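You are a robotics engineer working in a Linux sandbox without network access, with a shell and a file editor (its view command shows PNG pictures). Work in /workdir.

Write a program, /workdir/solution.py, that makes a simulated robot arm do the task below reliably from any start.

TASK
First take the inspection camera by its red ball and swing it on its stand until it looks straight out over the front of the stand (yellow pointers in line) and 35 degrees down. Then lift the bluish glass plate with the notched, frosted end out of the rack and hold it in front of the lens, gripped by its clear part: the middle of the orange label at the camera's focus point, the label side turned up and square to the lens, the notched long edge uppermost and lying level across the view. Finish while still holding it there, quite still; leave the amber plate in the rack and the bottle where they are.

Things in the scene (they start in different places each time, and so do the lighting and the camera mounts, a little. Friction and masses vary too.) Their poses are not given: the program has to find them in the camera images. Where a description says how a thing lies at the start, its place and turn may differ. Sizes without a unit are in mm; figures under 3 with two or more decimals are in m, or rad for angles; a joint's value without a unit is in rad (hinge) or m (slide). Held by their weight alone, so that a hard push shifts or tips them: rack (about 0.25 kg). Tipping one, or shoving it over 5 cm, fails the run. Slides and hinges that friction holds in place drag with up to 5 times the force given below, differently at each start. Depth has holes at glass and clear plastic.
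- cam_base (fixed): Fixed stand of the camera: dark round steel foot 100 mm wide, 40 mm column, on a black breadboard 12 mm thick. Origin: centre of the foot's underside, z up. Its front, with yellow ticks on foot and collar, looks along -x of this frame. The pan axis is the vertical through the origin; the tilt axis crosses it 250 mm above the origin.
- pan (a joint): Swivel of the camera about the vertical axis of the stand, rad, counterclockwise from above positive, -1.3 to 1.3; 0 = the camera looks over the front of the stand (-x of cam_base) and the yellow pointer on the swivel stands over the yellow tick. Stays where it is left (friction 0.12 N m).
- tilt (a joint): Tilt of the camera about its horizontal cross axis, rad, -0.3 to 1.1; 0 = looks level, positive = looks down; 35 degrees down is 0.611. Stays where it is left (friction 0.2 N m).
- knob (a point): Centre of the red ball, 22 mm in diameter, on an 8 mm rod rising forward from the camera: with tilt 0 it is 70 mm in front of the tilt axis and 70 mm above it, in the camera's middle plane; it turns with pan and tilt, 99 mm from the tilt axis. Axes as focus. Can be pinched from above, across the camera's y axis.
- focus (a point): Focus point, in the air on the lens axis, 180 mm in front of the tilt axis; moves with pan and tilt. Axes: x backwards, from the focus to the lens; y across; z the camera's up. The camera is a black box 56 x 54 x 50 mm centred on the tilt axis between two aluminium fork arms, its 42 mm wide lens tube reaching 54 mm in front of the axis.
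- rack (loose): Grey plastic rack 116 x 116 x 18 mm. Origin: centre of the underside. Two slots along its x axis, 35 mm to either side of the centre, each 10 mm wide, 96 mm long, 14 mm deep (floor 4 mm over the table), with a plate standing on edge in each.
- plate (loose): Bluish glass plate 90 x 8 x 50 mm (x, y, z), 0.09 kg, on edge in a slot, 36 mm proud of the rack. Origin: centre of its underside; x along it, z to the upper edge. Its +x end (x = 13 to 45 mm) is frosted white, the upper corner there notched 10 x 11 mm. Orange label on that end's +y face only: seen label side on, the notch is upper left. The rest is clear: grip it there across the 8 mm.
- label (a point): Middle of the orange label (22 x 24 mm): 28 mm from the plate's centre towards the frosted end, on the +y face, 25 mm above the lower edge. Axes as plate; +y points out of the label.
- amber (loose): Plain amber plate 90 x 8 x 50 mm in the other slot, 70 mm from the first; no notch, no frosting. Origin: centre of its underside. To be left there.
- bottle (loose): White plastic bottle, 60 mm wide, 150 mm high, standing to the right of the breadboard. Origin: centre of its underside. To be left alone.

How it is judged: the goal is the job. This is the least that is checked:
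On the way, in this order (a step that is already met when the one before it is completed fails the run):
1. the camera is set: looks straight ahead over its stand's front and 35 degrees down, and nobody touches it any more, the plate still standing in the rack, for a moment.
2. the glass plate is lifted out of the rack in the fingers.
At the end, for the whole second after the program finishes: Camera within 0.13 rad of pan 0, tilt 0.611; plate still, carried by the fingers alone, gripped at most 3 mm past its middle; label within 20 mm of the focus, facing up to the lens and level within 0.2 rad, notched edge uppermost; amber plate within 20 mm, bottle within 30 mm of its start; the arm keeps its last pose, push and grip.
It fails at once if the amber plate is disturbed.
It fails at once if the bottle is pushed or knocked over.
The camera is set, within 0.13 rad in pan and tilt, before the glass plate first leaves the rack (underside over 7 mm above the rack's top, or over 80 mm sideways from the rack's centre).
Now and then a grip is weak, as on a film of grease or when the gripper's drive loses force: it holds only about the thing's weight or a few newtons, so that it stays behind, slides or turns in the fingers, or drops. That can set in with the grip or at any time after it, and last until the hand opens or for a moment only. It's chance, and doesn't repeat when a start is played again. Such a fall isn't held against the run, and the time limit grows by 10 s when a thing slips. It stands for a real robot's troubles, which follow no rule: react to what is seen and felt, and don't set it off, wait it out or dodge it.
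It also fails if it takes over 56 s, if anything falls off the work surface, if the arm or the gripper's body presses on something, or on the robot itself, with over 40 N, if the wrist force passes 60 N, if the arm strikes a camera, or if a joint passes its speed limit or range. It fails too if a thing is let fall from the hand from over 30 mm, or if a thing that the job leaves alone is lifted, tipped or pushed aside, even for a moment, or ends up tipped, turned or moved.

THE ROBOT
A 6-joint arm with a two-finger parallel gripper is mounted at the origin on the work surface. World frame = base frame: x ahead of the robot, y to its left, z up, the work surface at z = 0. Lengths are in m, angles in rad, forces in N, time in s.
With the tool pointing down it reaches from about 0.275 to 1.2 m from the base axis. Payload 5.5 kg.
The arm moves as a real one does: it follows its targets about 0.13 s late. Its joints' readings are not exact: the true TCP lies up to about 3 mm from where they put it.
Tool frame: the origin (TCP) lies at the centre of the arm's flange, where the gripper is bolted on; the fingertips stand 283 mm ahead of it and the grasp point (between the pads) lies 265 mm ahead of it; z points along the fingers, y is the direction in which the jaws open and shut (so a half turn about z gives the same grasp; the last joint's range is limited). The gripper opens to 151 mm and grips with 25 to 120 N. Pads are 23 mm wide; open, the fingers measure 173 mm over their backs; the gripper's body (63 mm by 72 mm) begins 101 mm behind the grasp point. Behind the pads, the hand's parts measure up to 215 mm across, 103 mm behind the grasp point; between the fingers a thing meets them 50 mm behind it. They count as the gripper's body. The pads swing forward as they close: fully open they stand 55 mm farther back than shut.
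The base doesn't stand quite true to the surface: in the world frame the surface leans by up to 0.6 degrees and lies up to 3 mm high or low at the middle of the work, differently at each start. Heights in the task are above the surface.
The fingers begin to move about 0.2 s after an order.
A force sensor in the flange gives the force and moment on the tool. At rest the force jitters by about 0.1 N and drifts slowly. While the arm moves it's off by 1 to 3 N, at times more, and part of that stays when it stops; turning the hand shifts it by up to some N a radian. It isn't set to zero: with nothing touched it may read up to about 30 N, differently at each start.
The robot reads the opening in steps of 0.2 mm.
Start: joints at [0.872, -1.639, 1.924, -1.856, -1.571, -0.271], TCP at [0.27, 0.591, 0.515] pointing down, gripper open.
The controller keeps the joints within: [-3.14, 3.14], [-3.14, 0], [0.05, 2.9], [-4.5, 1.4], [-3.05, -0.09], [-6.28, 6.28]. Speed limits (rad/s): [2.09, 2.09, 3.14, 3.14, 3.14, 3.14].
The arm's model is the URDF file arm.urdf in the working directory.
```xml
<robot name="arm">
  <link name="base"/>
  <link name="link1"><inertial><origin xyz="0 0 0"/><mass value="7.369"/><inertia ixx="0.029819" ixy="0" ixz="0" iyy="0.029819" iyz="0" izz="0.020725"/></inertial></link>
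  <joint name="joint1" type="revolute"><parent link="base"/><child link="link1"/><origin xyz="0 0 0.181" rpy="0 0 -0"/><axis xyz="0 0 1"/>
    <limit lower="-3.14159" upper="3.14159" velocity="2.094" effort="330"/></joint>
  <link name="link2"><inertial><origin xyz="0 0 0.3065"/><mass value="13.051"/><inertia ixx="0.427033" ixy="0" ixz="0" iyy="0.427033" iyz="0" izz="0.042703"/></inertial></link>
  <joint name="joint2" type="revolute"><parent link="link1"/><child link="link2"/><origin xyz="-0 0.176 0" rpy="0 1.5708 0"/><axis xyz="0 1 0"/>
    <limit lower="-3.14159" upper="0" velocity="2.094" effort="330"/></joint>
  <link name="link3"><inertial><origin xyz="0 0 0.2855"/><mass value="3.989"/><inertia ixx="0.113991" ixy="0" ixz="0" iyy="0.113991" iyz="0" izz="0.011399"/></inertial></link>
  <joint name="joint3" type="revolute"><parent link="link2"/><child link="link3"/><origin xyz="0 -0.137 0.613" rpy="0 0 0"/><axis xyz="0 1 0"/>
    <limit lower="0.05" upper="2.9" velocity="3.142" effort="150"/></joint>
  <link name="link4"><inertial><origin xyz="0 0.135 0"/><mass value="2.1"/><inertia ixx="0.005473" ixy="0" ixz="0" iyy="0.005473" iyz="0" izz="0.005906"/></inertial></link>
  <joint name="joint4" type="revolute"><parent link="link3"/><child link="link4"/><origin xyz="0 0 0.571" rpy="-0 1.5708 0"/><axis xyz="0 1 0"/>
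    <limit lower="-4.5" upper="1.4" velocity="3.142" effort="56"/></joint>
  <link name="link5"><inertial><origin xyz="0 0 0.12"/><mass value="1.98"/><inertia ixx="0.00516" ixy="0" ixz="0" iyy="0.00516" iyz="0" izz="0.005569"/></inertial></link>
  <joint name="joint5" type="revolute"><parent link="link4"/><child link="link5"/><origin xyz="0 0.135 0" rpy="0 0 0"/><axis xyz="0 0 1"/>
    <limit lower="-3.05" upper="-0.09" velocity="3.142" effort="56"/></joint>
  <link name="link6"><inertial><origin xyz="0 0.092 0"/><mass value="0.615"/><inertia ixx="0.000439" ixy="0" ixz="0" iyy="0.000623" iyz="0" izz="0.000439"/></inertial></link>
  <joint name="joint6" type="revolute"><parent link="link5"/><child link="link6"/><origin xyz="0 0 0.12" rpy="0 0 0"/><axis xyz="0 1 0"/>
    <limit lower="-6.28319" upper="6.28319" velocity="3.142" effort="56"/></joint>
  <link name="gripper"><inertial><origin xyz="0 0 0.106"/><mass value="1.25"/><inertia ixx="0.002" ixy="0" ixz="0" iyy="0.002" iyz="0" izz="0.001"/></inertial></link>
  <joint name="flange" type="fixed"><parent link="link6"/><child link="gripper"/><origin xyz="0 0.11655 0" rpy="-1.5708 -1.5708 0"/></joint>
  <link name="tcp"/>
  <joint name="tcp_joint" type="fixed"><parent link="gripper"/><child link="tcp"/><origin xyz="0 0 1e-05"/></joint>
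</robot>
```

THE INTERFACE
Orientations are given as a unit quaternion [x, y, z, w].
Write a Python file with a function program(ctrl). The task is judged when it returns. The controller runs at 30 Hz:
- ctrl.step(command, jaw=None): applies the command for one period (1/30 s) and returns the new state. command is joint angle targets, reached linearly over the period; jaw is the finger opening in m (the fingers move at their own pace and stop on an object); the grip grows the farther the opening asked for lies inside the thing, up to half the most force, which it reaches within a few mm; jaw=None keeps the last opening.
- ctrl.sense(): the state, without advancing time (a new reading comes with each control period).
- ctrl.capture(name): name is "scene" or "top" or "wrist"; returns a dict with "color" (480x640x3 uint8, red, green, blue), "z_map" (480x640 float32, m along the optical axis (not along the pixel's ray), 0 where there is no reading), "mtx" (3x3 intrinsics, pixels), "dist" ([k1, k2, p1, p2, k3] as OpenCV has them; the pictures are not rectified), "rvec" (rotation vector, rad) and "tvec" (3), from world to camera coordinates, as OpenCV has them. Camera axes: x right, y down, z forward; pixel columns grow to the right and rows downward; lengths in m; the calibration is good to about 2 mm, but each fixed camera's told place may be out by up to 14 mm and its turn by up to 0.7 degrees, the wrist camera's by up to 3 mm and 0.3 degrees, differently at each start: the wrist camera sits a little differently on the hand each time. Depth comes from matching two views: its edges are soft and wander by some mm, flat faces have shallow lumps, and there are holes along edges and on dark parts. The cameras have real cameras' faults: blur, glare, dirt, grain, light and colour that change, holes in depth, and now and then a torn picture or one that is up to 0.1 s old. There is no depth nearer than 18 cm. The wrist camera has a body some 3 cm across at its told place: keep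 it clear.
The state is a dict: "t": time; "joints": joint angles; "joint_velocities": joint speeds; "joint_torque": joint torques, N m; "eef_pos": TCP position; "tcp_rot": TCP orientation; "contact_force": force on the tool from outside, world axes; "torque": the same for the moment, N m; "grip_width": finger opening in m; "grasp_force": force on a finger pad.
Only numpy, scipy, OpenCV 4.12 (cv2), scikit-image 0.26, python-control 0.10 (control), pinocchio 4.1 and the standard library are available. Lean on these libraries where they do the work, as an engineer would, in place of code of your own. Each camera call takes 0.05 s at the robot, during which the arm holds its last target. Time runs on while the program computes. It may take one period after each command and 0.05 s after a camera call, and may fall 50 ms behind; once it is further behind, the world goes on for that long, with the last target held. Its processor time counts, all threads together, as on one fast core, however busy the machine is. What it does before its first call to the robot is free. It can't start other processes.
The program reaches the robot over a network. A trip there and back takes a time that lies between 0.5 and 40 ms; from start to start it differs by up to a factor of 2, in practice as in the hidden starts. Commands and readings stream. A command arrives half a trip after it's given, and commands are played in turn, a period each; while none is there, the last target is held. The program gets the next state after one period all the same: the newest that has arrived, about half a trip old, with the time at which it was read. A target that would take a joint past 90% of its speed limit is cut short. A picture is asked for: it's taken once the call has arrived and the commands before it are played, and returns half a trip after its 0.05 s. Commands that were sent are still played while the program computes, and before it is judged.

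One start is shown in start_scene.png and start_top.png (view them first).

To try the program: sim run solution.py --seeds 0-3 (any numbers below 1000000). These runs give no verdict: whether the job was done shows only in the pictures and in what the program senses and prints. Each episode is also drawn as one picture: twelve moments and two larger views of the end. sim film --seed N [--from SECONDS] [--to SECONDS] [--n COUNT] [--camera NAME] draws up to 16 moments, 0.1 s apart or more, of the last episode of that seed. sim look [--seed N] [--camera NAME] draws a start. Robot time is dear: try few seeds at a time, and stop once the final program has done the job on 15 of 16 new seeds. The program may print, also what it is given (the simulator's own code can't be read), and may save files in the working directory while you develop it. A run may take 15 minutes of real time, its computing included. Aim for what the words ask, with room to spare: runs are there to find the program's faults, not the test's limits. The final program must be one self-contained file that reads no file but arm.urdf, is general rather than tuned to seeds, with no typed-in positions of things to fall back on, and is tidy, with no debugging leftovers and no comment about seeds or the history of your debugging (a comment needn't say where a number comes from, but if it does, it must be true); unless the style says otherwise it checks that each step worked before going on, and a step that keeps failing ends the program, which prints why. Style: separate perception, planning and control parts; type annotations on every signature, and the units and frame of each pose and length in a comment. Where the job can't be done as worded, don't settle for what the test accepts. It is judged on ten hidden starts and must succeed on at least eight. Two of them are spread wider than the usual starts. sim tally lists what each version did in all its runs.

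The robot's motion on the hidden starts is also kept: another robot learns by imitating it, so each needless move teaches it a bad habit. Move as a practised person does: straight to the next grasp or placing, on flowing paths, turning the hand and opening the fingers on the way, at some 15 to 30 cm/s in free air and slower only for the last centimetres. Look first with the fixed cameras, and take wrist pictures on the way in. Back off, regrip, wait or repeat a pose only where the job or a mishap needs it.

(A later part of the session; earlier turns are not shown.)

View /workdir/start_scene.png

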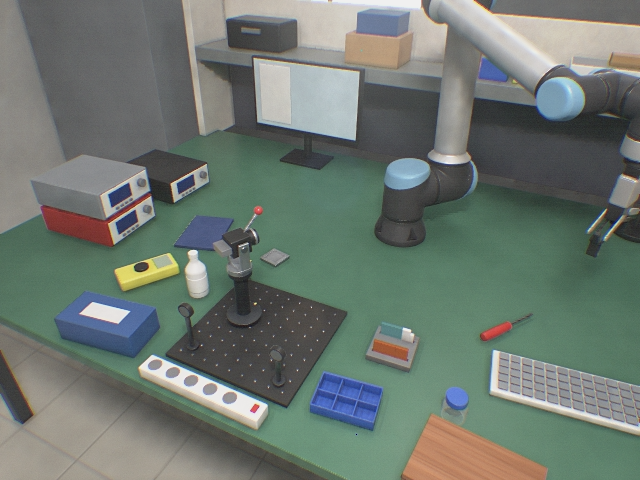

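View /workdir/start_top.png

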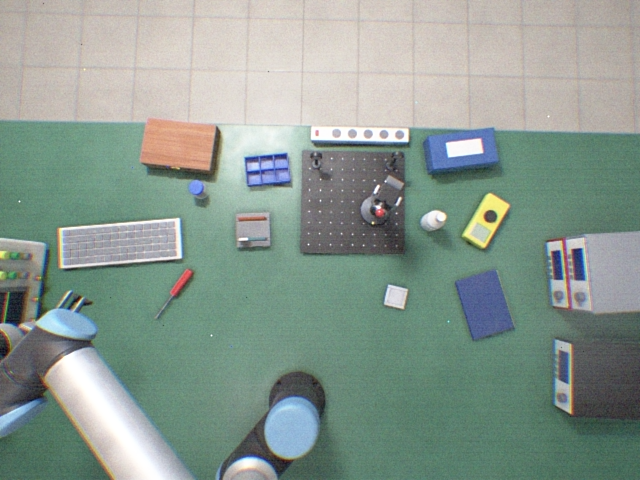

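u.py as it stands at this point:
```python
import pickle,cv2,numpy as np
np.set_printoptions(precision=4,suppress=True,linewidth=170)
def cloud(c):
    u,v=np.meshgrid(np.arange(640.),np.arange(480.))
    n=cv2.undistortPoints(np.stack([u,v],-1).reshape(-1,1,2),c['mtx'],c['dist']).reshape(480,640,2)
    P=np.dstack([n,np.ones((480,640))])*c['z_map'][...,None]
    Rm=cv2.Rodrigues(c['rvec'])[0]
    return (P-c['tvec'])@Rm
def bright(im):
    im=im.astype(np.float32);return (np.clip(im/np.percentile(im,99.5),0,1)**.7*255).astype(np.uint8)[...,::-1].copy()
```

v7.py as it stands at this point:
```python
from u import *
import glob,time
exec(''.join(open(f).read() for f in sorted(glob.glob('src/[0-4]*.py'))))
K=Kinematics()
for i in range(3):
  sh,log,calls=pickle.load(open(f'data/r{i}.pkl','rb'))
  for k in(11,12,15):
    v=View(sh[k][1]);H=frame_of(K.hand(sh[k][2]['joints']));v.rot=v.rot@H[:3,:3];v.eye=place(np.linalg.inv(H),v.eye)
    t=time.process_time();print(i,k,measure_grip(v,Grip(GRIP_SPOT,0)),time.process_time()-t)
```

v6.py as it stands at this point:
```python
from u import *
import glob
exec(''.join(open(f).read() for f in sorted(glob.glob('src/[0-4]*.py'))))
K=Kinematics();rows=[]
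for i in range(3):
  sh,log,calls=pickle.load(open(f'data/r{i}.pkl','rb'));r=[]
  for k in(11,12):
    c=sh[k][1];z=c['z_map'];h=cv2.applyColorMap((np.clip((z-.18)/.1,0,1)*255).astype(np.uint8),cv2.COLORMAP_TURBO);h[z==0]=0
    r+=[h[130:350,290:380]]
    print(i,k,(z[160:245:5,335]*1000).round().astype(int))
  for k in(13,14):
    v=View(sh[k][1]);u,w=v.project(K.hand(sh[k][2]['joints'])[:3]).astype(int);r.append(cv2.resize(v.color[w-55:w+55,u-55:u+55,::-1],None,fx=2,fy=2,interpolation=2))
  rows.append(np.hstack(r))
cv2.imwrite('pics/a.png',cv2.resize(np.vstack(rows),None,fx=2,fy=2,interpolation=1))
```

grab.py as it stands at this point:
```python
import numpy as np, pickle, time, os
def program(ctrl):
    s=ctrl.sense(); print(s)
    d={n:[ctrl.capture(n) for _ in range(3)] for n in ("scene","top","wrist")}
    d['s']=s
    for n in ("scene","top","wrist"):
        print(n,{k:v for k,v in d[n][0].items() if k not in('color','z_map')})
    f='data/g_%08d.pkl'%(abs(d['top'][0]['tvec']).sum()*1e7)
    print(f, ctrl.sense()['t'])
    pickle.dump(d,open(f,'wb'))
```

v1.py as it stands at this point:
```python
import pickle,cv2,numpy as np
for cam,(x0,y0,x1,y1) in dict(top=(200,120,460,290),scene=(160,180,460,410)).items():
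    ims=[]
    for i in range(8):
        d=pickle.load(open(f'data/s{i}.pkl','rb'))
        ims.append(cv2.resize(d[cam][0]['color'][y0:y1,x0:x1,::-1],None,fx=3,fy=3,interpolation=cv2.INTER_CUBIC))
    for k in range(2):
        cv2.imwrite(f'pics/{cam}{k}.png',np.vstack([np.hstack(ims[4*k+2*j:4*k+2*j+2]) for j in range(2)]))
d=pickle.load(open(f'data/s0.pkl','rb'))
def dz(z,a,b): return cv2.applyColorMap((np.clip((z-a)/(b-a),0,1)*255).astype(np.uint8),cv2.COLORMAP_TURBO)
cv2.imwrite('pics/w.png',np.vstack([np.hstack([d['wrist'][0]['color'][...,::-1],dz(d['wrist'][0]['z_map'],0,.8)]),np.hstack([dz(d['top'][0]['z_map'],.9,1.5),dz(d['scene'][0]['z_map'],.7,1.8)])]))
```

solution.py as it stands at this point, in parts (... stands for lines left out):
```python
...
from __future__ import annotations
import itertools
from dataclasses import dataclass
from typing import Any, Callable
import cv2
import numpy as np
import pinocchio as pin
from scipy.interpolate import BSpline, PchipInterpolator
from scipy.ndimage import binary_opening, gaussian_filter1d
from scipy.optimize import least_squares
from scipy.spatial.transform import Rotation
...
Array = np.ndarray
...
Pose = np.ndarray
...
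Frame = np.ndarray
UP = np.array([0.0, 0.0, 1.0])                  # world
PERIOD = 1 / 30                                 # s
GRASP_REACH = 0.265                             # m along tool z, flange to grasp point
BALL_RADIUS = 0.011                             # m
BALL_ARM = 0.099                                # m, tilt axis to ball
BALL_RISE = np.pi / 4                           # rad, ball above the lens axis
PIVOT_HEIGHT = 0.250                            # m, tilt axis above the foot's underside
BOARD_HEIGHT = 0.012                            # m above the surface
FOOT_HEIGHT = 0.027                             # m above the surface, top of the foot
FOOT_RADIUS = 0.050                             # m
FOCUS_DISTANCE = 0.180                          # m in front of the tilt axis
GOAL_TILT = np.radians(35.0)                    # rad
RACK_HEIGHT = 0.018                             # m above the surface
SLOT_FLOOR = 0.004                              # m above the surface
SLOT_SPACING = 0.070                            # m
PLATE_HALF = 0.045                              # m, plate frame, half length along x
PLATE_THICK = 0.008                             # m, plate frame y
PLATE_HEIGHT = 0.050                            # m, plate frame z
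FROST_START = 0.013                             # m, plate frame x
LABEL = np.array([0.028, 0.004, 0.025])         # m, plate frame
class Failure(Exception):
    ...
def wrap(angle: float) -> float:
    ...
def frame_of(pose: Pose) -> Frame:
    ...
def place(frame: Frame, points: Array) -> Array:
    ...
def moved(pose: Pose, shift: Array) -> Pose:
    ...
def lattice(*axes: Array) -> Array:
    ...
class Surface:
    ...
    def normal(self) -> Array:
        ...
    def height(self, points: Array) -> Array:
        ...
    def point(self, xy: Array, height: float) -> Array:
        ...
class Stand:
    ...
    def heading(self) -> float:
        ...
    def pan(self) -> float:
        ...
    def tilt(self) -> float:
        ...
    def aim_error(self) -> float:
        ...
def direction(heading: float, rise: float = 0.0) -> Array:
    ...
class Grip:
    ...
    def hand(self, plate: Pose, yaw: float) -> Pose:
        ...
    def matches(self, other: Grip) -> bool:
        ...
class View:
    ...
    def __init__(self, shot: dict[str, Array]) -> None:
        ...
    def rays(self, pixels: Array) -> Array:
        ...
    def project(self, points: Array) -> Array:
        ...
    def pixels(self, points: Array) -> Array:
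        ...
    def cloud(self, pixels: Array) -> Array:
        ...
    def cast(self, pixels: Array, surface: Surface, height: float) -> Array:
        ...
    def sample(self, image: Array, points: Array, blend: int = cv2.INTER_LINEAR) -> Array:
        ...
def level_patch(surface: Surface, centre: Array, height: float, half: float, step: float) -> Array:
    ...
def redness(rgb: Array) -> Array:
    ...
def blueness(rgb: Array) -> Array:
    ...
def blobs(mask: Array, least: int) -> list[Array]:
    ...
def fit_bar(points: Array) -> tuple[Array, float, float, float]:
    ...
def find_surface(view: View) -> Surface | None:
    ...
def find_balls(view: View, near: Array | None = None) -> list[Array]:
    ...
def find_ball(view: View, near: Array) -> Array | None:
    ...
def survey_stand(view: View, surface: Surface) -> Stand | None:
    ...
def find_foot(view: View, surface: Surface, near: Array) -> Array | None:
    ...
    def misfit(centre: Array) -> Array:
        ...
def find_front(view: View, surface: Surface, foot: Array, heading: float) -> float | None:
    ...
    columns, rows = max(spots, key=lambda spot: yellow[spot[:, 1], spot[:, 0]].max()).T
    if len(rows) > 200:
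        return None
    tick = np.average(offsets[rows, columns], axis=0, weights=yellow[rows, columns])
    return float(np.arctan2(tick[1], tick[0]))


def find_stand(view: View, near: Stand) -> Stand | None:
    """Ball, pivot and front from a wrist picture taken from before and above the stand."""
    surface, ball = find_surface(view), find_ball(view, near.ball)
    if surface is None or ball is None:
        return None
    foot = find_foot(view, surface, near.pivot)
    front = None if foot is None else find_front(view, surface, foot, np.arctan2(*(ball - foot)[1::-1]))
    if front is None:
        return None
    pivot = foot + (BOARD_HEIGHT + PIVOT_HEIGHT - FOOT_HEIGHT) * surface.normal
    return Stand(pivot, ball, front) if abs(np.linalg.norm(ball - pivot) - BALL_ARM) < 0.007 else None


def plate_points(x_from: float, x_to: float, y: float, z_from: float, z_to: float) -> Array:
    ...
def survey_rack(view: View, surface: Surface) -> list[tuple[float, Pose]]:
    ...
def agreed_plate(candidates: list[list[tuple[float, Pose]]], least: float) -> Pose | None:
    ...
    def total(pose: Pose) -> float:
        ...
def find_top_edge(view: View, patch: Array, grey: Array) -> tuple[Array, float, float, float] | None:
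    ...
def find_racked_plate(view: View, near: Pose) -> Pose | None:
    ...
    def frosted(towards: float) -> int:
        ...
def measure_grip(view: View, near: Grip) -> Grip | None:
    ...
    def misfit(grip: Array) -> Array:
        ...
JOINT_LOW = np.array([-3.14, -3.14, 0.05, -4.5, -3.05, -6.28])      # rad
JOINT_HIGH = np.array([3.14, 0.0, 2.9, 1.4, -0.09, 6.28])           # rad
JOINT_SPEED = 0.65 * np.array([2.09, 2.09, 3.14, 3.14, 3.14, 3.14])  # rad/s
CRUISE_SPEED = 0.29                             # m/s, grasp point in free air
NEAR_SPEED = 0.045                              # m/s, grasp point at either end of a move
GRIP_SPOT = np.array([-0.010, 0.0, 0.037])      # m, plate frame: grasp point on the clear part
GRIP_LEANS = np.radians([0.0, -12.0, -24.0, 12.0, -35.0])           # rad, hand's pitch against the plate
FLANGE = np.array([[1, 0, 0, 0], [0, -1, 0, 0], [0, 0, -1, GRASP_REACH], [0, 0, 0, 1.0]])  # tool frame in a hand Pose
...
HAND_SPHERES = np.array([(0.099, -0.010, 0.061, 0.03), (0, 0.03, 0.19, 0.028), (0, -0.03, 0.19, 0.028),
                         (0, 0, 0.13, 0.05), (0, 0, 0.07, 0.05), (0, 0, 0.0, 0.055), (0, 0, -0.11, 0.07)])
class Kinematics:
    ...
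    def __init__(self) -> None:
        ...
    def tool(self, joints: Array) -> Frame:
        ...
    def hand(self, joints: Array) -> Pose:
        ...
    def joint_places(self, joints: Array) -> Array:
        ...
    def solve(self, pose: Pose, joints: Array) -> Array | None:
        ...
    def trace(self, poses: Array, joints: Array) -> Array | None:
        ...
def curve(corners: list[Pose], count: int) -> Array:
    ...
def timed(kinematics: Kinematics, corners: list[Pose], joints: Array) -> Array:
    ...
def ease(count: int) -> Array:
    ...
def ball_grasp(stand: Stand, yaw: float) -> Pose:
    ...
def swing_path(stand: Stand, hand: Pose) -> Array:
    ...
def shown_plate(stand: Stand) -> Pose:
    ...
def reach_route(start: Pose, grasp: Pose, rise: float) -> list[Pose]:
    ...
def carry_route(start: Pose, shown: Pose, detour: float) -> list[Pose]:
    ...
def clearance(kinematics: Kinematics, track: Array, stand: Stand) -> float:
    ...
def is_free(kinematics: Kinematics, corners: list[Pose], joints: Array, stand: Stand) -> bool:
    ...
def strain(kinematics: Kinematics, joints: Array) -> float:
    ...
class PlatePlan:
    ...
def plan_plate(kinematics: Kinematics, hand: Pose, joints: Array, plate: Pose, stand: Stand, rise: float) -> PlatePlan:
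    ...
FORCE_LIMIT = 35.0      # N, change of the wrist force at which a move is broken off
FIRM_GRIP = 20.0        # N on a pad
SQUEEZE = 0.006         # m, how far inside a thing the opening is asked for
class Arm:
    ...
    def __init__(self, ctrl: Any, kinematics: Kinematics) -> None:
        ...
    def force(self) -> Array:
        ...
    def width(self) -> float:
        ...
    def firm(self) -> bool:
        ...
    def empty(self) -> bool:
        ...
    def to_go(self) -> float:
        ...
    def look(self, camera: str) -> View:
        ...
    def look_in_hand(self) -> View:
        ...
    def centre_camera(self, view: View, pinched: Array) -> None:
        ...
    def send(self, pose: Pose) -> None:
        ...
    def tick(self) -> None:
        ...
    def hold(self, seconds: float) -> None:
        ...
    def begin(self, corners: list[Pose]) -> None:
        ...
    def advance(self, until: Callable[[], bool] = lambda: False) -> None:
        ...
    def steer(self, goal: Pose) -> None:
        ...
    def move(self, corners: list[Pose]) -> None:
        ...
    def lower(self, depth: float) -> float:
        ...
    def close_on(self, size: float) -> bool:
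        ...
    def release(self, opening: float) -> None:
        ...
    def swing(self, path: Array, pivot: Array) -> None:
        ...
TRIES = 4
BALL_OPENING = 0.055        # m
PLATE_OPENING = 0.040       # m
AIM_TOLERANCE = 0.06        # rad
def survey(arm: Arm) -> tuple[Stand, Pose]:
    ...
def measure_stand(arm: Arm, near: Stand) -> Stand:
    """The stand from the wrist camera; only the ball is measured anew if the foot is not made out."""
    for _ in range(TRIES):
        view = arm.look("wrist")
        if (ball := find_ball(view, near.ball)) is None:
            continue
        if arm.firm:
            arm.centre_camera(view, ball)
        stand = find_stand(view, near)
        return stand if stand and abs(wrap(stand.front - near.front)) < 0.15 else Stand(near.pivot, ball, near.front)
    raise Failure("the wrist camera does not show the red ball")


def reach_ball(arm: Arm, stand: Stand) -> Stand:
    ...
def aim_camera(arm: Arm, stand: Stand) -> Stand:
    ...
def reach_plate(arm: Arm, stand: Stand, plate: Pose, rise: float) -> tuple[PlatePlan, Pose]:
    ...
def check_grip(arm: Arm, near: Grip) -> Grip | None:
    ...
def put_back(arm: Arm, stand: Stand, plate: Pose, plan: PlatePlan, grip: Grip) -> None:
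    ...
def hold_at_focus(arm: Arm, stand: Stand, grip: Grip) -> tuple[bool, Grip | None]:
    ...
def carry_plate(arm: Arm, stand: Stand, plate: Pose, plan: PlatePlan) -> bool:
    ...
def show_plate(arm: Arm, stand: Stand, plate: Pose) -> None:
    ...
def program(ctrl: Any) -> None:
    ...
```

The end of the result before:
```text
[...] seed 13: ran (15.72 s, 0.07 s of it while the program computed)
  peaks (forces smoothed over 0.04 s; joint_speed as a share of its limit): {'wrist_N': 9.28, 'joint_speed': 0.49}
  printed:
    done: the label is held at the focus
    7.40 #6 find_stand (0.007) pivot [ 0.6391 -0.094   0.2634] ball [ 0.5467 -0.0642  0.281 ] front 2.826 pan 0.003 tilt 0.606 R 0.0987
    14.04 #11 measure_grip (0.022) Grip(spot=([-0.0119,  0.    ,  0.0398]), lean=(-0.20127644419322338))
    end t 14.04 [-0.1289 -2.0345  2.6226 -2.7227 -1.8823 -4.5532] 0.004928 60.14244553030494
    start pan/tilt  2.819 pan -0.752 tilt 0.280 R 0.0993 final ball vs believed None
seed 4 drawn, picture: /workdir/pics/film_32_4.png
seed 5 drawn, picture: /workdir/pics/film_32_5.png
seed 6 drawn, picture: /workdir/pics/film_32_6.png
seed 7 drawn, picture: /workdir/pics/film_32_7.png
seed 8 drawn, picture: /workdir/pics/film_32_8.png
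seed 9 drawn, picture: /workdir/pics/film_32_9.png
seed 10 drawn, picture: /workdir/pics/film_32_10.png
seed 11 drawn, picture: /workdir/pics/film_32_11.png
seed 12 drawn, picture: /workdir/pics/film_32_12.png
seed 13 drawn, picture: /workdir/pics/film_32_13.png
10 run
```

```bash
cd /workdir; cat > fin.py <<'E'
from u import *
import glob,sys
exec(''.join(open(f).read() for f in sorted(glob.glob('src/[0-4]*.py'))))
ims=[]
for i in sys.argv[1:]:
  sh,log,calls=pickle.load(open(f'data/r{i}.pkl','rb'))
  S=Stand(**[c for c in calls if c[2]=='find_stand' and c[4]!='None'][-1][5][-1]);v=View(sh[-3][1]);im=bright(v.color)
  for p in(S.ball,S.pivot,place(frame_of(shown_plate(S)),LABEL)): cv2.drawMarker(im,tuple(map(int,v.project(p))),(255,0,255),0,9)
  s=View(sh[-1][1]);u,w=s.project(shown_plate(S)[:3]).astype(int)
  im=np.hstack([im[120:340,:400],cv2.resize(bright(s.color[w-65:w+45,u-50:u+50]),None,fx=2,fy=2,interpolation=2)]);cv2.putText(im,i,(5,20),0,.7,(0,255,255),2);ims.append(im)
while len(ims)%3: ims.append(ims[0]*0)
cv2.imwrite('pics/a.png',np.vstack([np.hstack(ims[k:k+3]) for k in range(0,len(ims),3)]))
E
python3 fin.py 1 3 4 5 6 7 8 9 10 11 12 13
cat > v8.py <<'E'
from u import *
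r=[]
for i,k in[(12,4),(12,5),(12,6),(12,7),(12,8),(12,9),(5,5),(5,6),(11,1)]:
  sh,log,calls=pickle.load(open(f'data/r{i}.pkl','rb'));c=sh[k][1];z=c['z_map'];sl=np.s_[170:320,285:385] if k>1 else np.s_[120:270,300:400]
  z=z[sl];h=cv2.applyColorMap((np.clip((z-.18)/(.45 if k>1 else 1.3),0,1)*255).astype(np.uint8),cv2.COLORMAP_TURBO);h[z==0]=0
  r.append(np.vstack([bright(c['color'][sl]),h]))
cv2.imwrite('pics/b.png',cv2.resize(np.hstack(r),None,fx=2,fy=2,interpolation=0))
E
python3 v8.py
```

View /workdir/pics/a.png

View /workdir/pics/b.png

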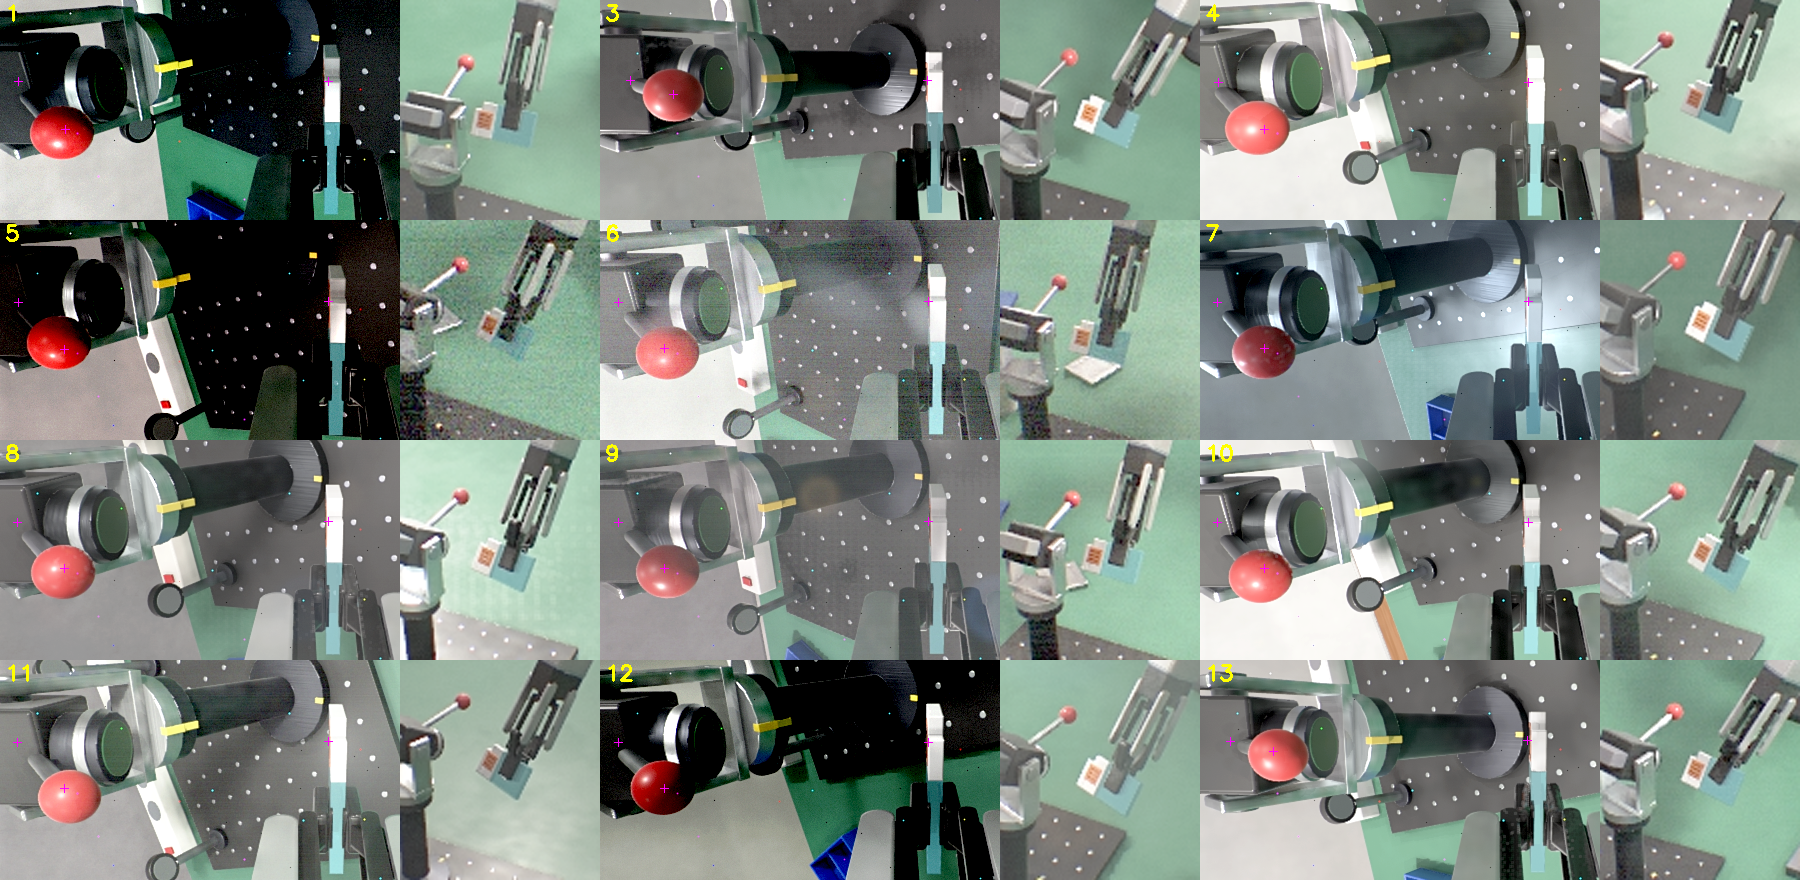

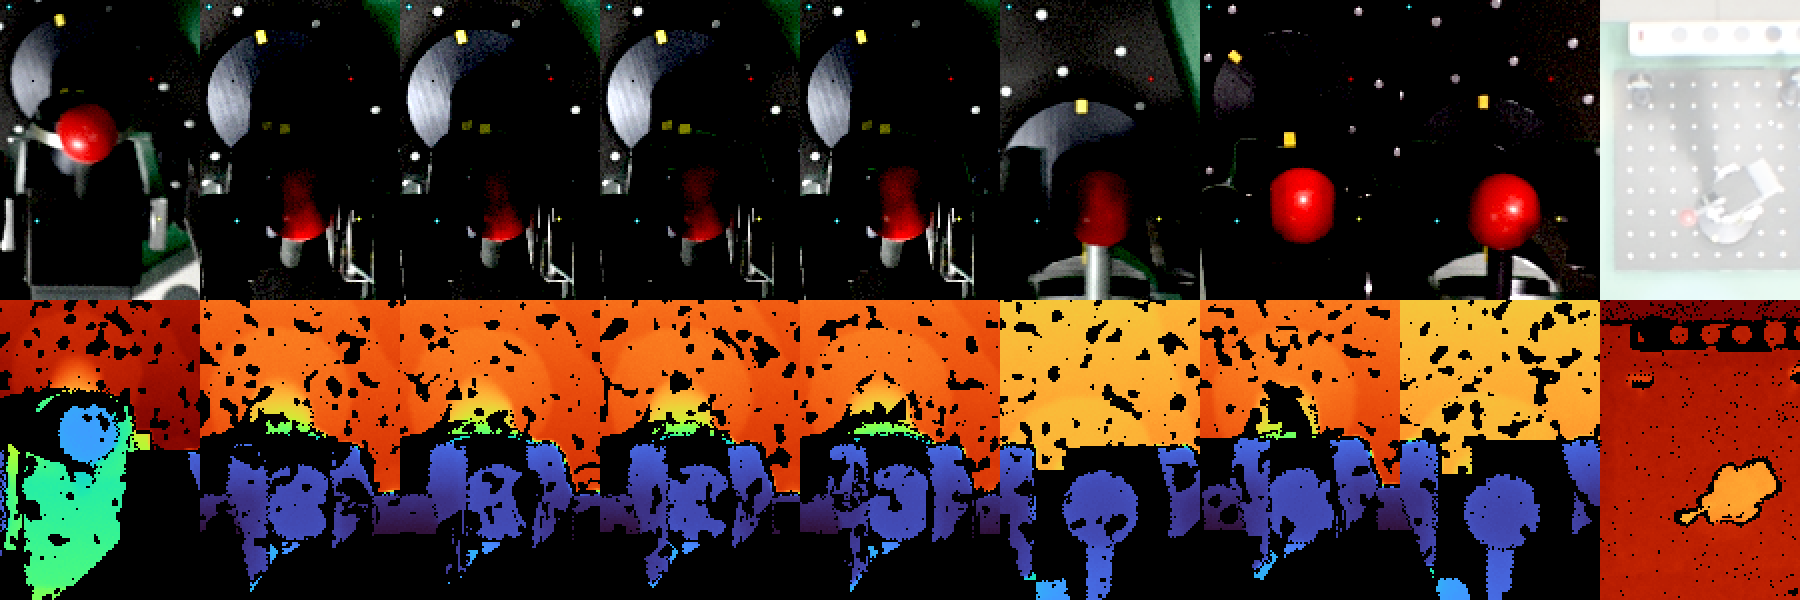

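```bash
cd /workdir; cat > grab.py <<'E'
import numpy as np, pickle
def program(ctrl):
    d={n:[ctrl.capture(n)] for n in ("scene","top","wrist")}
    f='data/g_%08d.pkl'%(abs(d['top'][0]['tvec']).sum()*1e7);print('FILE',f)
    pickle.dump(d,open(f,'wb'))
E
sim run grab.py --seeds 100-129 > g.txt; i=100; for f in $(grep FILE g.txt | awk '{print $2}'); do mv $f data/s$i.pkl; i=$((i+1)); done
cat > sv.py <<'E'
from u import *
import glob,sys
exec(''.join(open(f).read() for f in sorted(glob.glob('src/[0-4]*.py'))))
D={i:pickle.load(open(f'data/s{i}.pkl','rb')) for i in [*range(8),*range(100,130)]}
for i in range(8,14):
  sh=pickle.load(open(f'data/r{i}.pkl','rb'))[0];D[i]={n:[c] for n,c,_ in sh[:3]}
ims=[]
for i,d in D.items():
  o=[];L=[];St=[]
  for n in('top','scene'):
    v=View(d[n][0]);s=find_surface(v)
    if s is None: o.append('NOSURF');continue
    st=survey_stand(v,s);r=sorted(survey_rack(v,s),key=lambda a:-a[0]);L.append(r);St.append(st)
    o.append(f"{st and np.r_[st.pivot[:2],wrap(st.heading-np.pi),st.tilt].round(2)} {np.array([a[0] for a in r[:2]]).round(2)}")
  p=agreed_plate(L,1.25);print(i,*o,None if p is None else p[[0,1,3]].round(2),'' if find_surface(View(d['wrist'][0])) else 'WNOSURF',sep=' | ')
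  if i>=100 or i in(11,12):
    im=np.hstack([cv2.resize(d[n][0]['color'][...,::-1],(160,120),interpolation=3) for n in('top','scene','wrist')]);cv2.putText(im,str(i),(2,14),0,.5,(0,0,255),2);ims.append(im)
cv2.imwrite('pics/a.png',np.vstack([np.hstack(ims[k:k+4]) for k in range(0,32,4)]))
E
python3 sv.py
```

View /workdir/pics/a.png

```text
0 | [ 0.69 -0.18  0.25  0.22] [ 0.83 -0.2 ] | [ 0.67 -0.18  0.28  0.19] [1.02 0.4 ] | [0.57 0.13 2.66] | 
1 | [ 0.66 -0.15  0.08  0.14] [0.86 0.03] | [ 0.67 -0.16  0.13  0.08] [0.84 0.51] | [0.46 0.23 1.18] | 
2 | [ 0.63 -0.09  0.22  0.16] [1.   0.45] | [ 0.6  -0.08  0.26  0.2 ] [0.91 0.  ] | [0.43 0.18 1.07] | 
3 | [ 0.65 -0.1   0.29  0.27] [1.04 0.44] | [ 0.65 -0.09  0.29  0.26] [0.94 0.25] | [0.54 0.12 6.17] | 
4 | [ 0.65 -0.18 -0.93  0.02] [0.96 0.06] | [ 0.67 -0.16 -0.55  0.  ] [0.58 0.47] | [0.62 0.25 1.47] | 
5 | [ 0.62 -0.22 -1.13  0.04] [ 0.97 -0.26] | [ 0.65 -0.22 -0.74  0.09] [0.97 0.63] | [0.59 0.17 3.16] | 
6 | [ 0.62 -0.28  0.82 -0.04] [0.96 0.24] | [ 0.64 -0.29  0.7  -0.06] [0.94 0.4 ] | [ 0.59  0.18 -3.08] | 
7 | [ 0.69 -0.1  -0.72  0.29] [1.17 0.45] | [ 0.69 -0.07 -0.54  0.24] [ 0.96 -0.09] | [0.52 0.32 6.06] | 
100 | [ 0.7  -0.14 -0.94  0.3 ] [1.02 0.11] | [ 0.72 -0.11 -0.7   0.24] [0.89 0.41] | [0.48 0.26 2.99] | 
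101 | [ 0.7  -0.13  0.28 -0.1 ] [0.95 0.21] | [ 0.71 -0.13  0.31 -0.1 ] [1.03 0.49] | [0.41 0.13 1.08] | 
102 | [ 0.7  -0.17  0.1   0.04] [0.87 0.18] | [ 0.68 -0.18  0.18  0.08] [0.04 0.02] | None | 
103 | [ 0.71 -0.04  0.75 -0.08] [ 1.12 -0.1 ] | [ 0.71 -0.08  0.63 -0.09] [0.83 0.59] | [0.63 0.31 5.93] | 
104 | [ 0.63 -0.13 -0.58  0.23] [1.03 0.07] | [ 0.64 -0.12 -0.42  0.22] [0.56 0.35] | [0.55 0.16 2.01] | 
105 | [ 0.7  -0.08 -0.33 -0.02] [ 0.93 -0.27] | [ 0.68 -0.09 -0.19 -0.03] [0.53 0.19] | [0.56 0.14 4.94] | 
106 | [ 0.59 -0.28  0.23  0.03] [1.12 0.5 ] | [ 0.58 -0.28  0.26 -0.05] [0.99 0.08] | [0.45 0.18 3.  ] | 
107 | [ 0.63 -0.13 -0.72  0.28] [ 1.02 -0.02] | [ 0.64 -0.11 -0.51  0.21] [0.82 0.79] | [0.41 0.14 0.29] | 
108 | [ 0.69 -0.18  0.02 -0.05] [ 1.   -0.22] | [ 0.67 -0.17  0.1  -0.09] [1.11 0.42] | [0.49 0.12 2.66] | 
109 | [ 0.68 -0.17 -0.05 -0.05] [0.96 0.4 ] | [ 0.68 -0.13  0.05 -0.04] [0.92 0.3 ] | [0.59 0.12 3.16] | 
110 | [ 0.68 -0.1  -0.07  0.05] [0.97 0.18] | [ 0.69 -0.08  0.04  0.08] [0.47 0.39] | [0.44 0.08 2.32] | 
111 | [ 0.63 -0.11  0.42 -0.05] [0.89 0.09] | [ 0.61 -0.09  0.4  -0.11] [0.74 0.44] | [0.6  0.23 4.4 ] | 
112 | [ 0.69 -0.11 -1.27  0.08] [0.92 0.04] | [ 0.72 -0.13 -0.88  0.15] [ 0.72 -0.34] | [0.53 0.23 1.43] | 
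113 | [ 0.67 -0.15 -0.4  -0.  ] [ 1.1  -0.03] | [ 0.65 -0.14 -0.19 -0.02] [0.84 0.51] | [0.62 0.27 6.25] | 
114 | [ 0.66 -0.19 -0.96  0.09] [1.08 0.48] | [ 0.68 -0.16 -0.67  0.12] [ 0.99 -0.27] | [0.62 0.12 6.01] | 
115 | [ 0.58 -0.22 -0.9  -0.07] [ 0.9 -0.1] | [ 0.6  -0.23 -0.6  -0.06] [ 1.08 -0.03] | [0.48 0.09 5.85] | 
116 | [ 0.68 -0.1   0.39  0.14] [0.96 0.04] | [ 0.67 -0.12  0.37  0.1 ] [0.81 0.38] | [0.58 0.28 5.95] | 
117 | [ 0.66 -0.09 -1.12  0.23] [1.08 0.06] | [ 0.67 -0.09 -0.83  0.22] [0.94 0.17] | [0.6  0.17 2.85] | 
118 | [ 0.63 -0.16 -1.2  -0.01] [ 0.78 -0.07] | [ 0.64 -0.16 -0.83  0.01] [1.08 0.5 ] | [0.53 0.32 4.06] | 
119 | [ 0.58 -0.23  0.07  0.2 ] [ 0.99 -0.13] | [ 0.56 -0.24  0.13  0.2 ] [ 0.88 -0.25] | [0.48 0.15 5.64] | 
120 | [ 0.68 -0.15  0.09  0.16] [ 0.94 -0.04] | [ 0.67 -0.14  0.13  0.13] [ 0.81 -0.01] | [0.58 0.23 0.91] | 
121 | [ 0.62 -0.23  0.1   0.26] [1.14 0.59] | [ 0.62 -0.2   0.15  0.25] [1.02 0.27] | [ 0.41  0.25 -2.97] | 
122 | [ 0.7  -0.08  0.27  0.11] [0.99 0.05] | [ 0.71 -0.07  0.28  0.12] [ 0.92 -0.01] | [0.46 0.24 2.64] | 
123 | [ 0.6  -0.23 -0.92  0.22] [0.99 0.63] | [ 0.6  -0.23 -0.68  0.25] [ 0.7  -0.08] | [0.46 0.1  2.43] | 
124 | [ 0.71 -0.09 -0.4  -0.15] [ 1.06 -0.23] | [ 0.7  -0.06 -0.16 -0.09] [0.87 0.19] | [0.67 0.17 5.94] | 
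125 | [ 0.6  -0.28 -0.17  0.28] [0.9  0.15] | [ 0.61 -0.27 -0.03  0.29] [0.67 0.14] | [0.5  0.13 2.19] | 
126 | [ 0.7  -0.18 -0.27  0.21] [0.91 0.23] | [ 0.7  -0.15 -0.12  0.14] [ 0.34 -0.01] | None | 
127 | [ 0.69 -0.07 -0.18  0.19] [0.89 0.03] | [ 0.68 -0.07 -0.07  0.15] [ 0.98 -0.2 ] | [0.53 0.15 0.88] | 
128 | [ 0.71 -0.09 -1.03  0.18] [1.03 0.12] | None [0.64 0.03] | [0.57 0.26 5.72] | 
129 | [ 0.61 -0.17  0.42 -0.02] [0.96 0.19] | [ 0.62 -0.19  0.36 -0.05] [1.07 0.51] | [ 0.51  0.23 -2.53] | 
8 | [ 0.68 -0.17 -0.21  0.23] [1.04 0.4 ] | [ 0.68 -0.15 -0.09  0.21] [0.88 0.81] | [0.63 0.24 6.  ] | 
9 | [ 0.65 -0.23  0.43  0.33] [ 1.08 -0.09] | [ 0.63 -0.23  0.41  0.26] [0.86 0.83] | [0.51 0.3  5.84] | 
10 | [ 0.67 -0.14 -0.32 -0.05] [ 0.94 -0.23] | [ 0.67 -0.12 -0.16 -0.04] [0.93 0.63] | [0.52 0.18 2.9 ] | 
11 | None [ 0.75 -0.09] | [ 0.6  -0.2  -0.83  0.29] [0.93 0.43] | [0.42 0.17 0.8 ] | 
12 | [ 0.71 -0.07 -0.67  0.06] [1.13 0.09] | [ 0.71 -0.06 -0.43 -0.03] [0.73 0.56] | [0.66 0.23 2.23] | 
13 | [ 0.65 -0.08 -1.1   0.32] [1.02 0.14] | [ 0.64 -0.08 -0.88  0.28] [0.97 0.44] | [0.46 0.2  3.03] |
```

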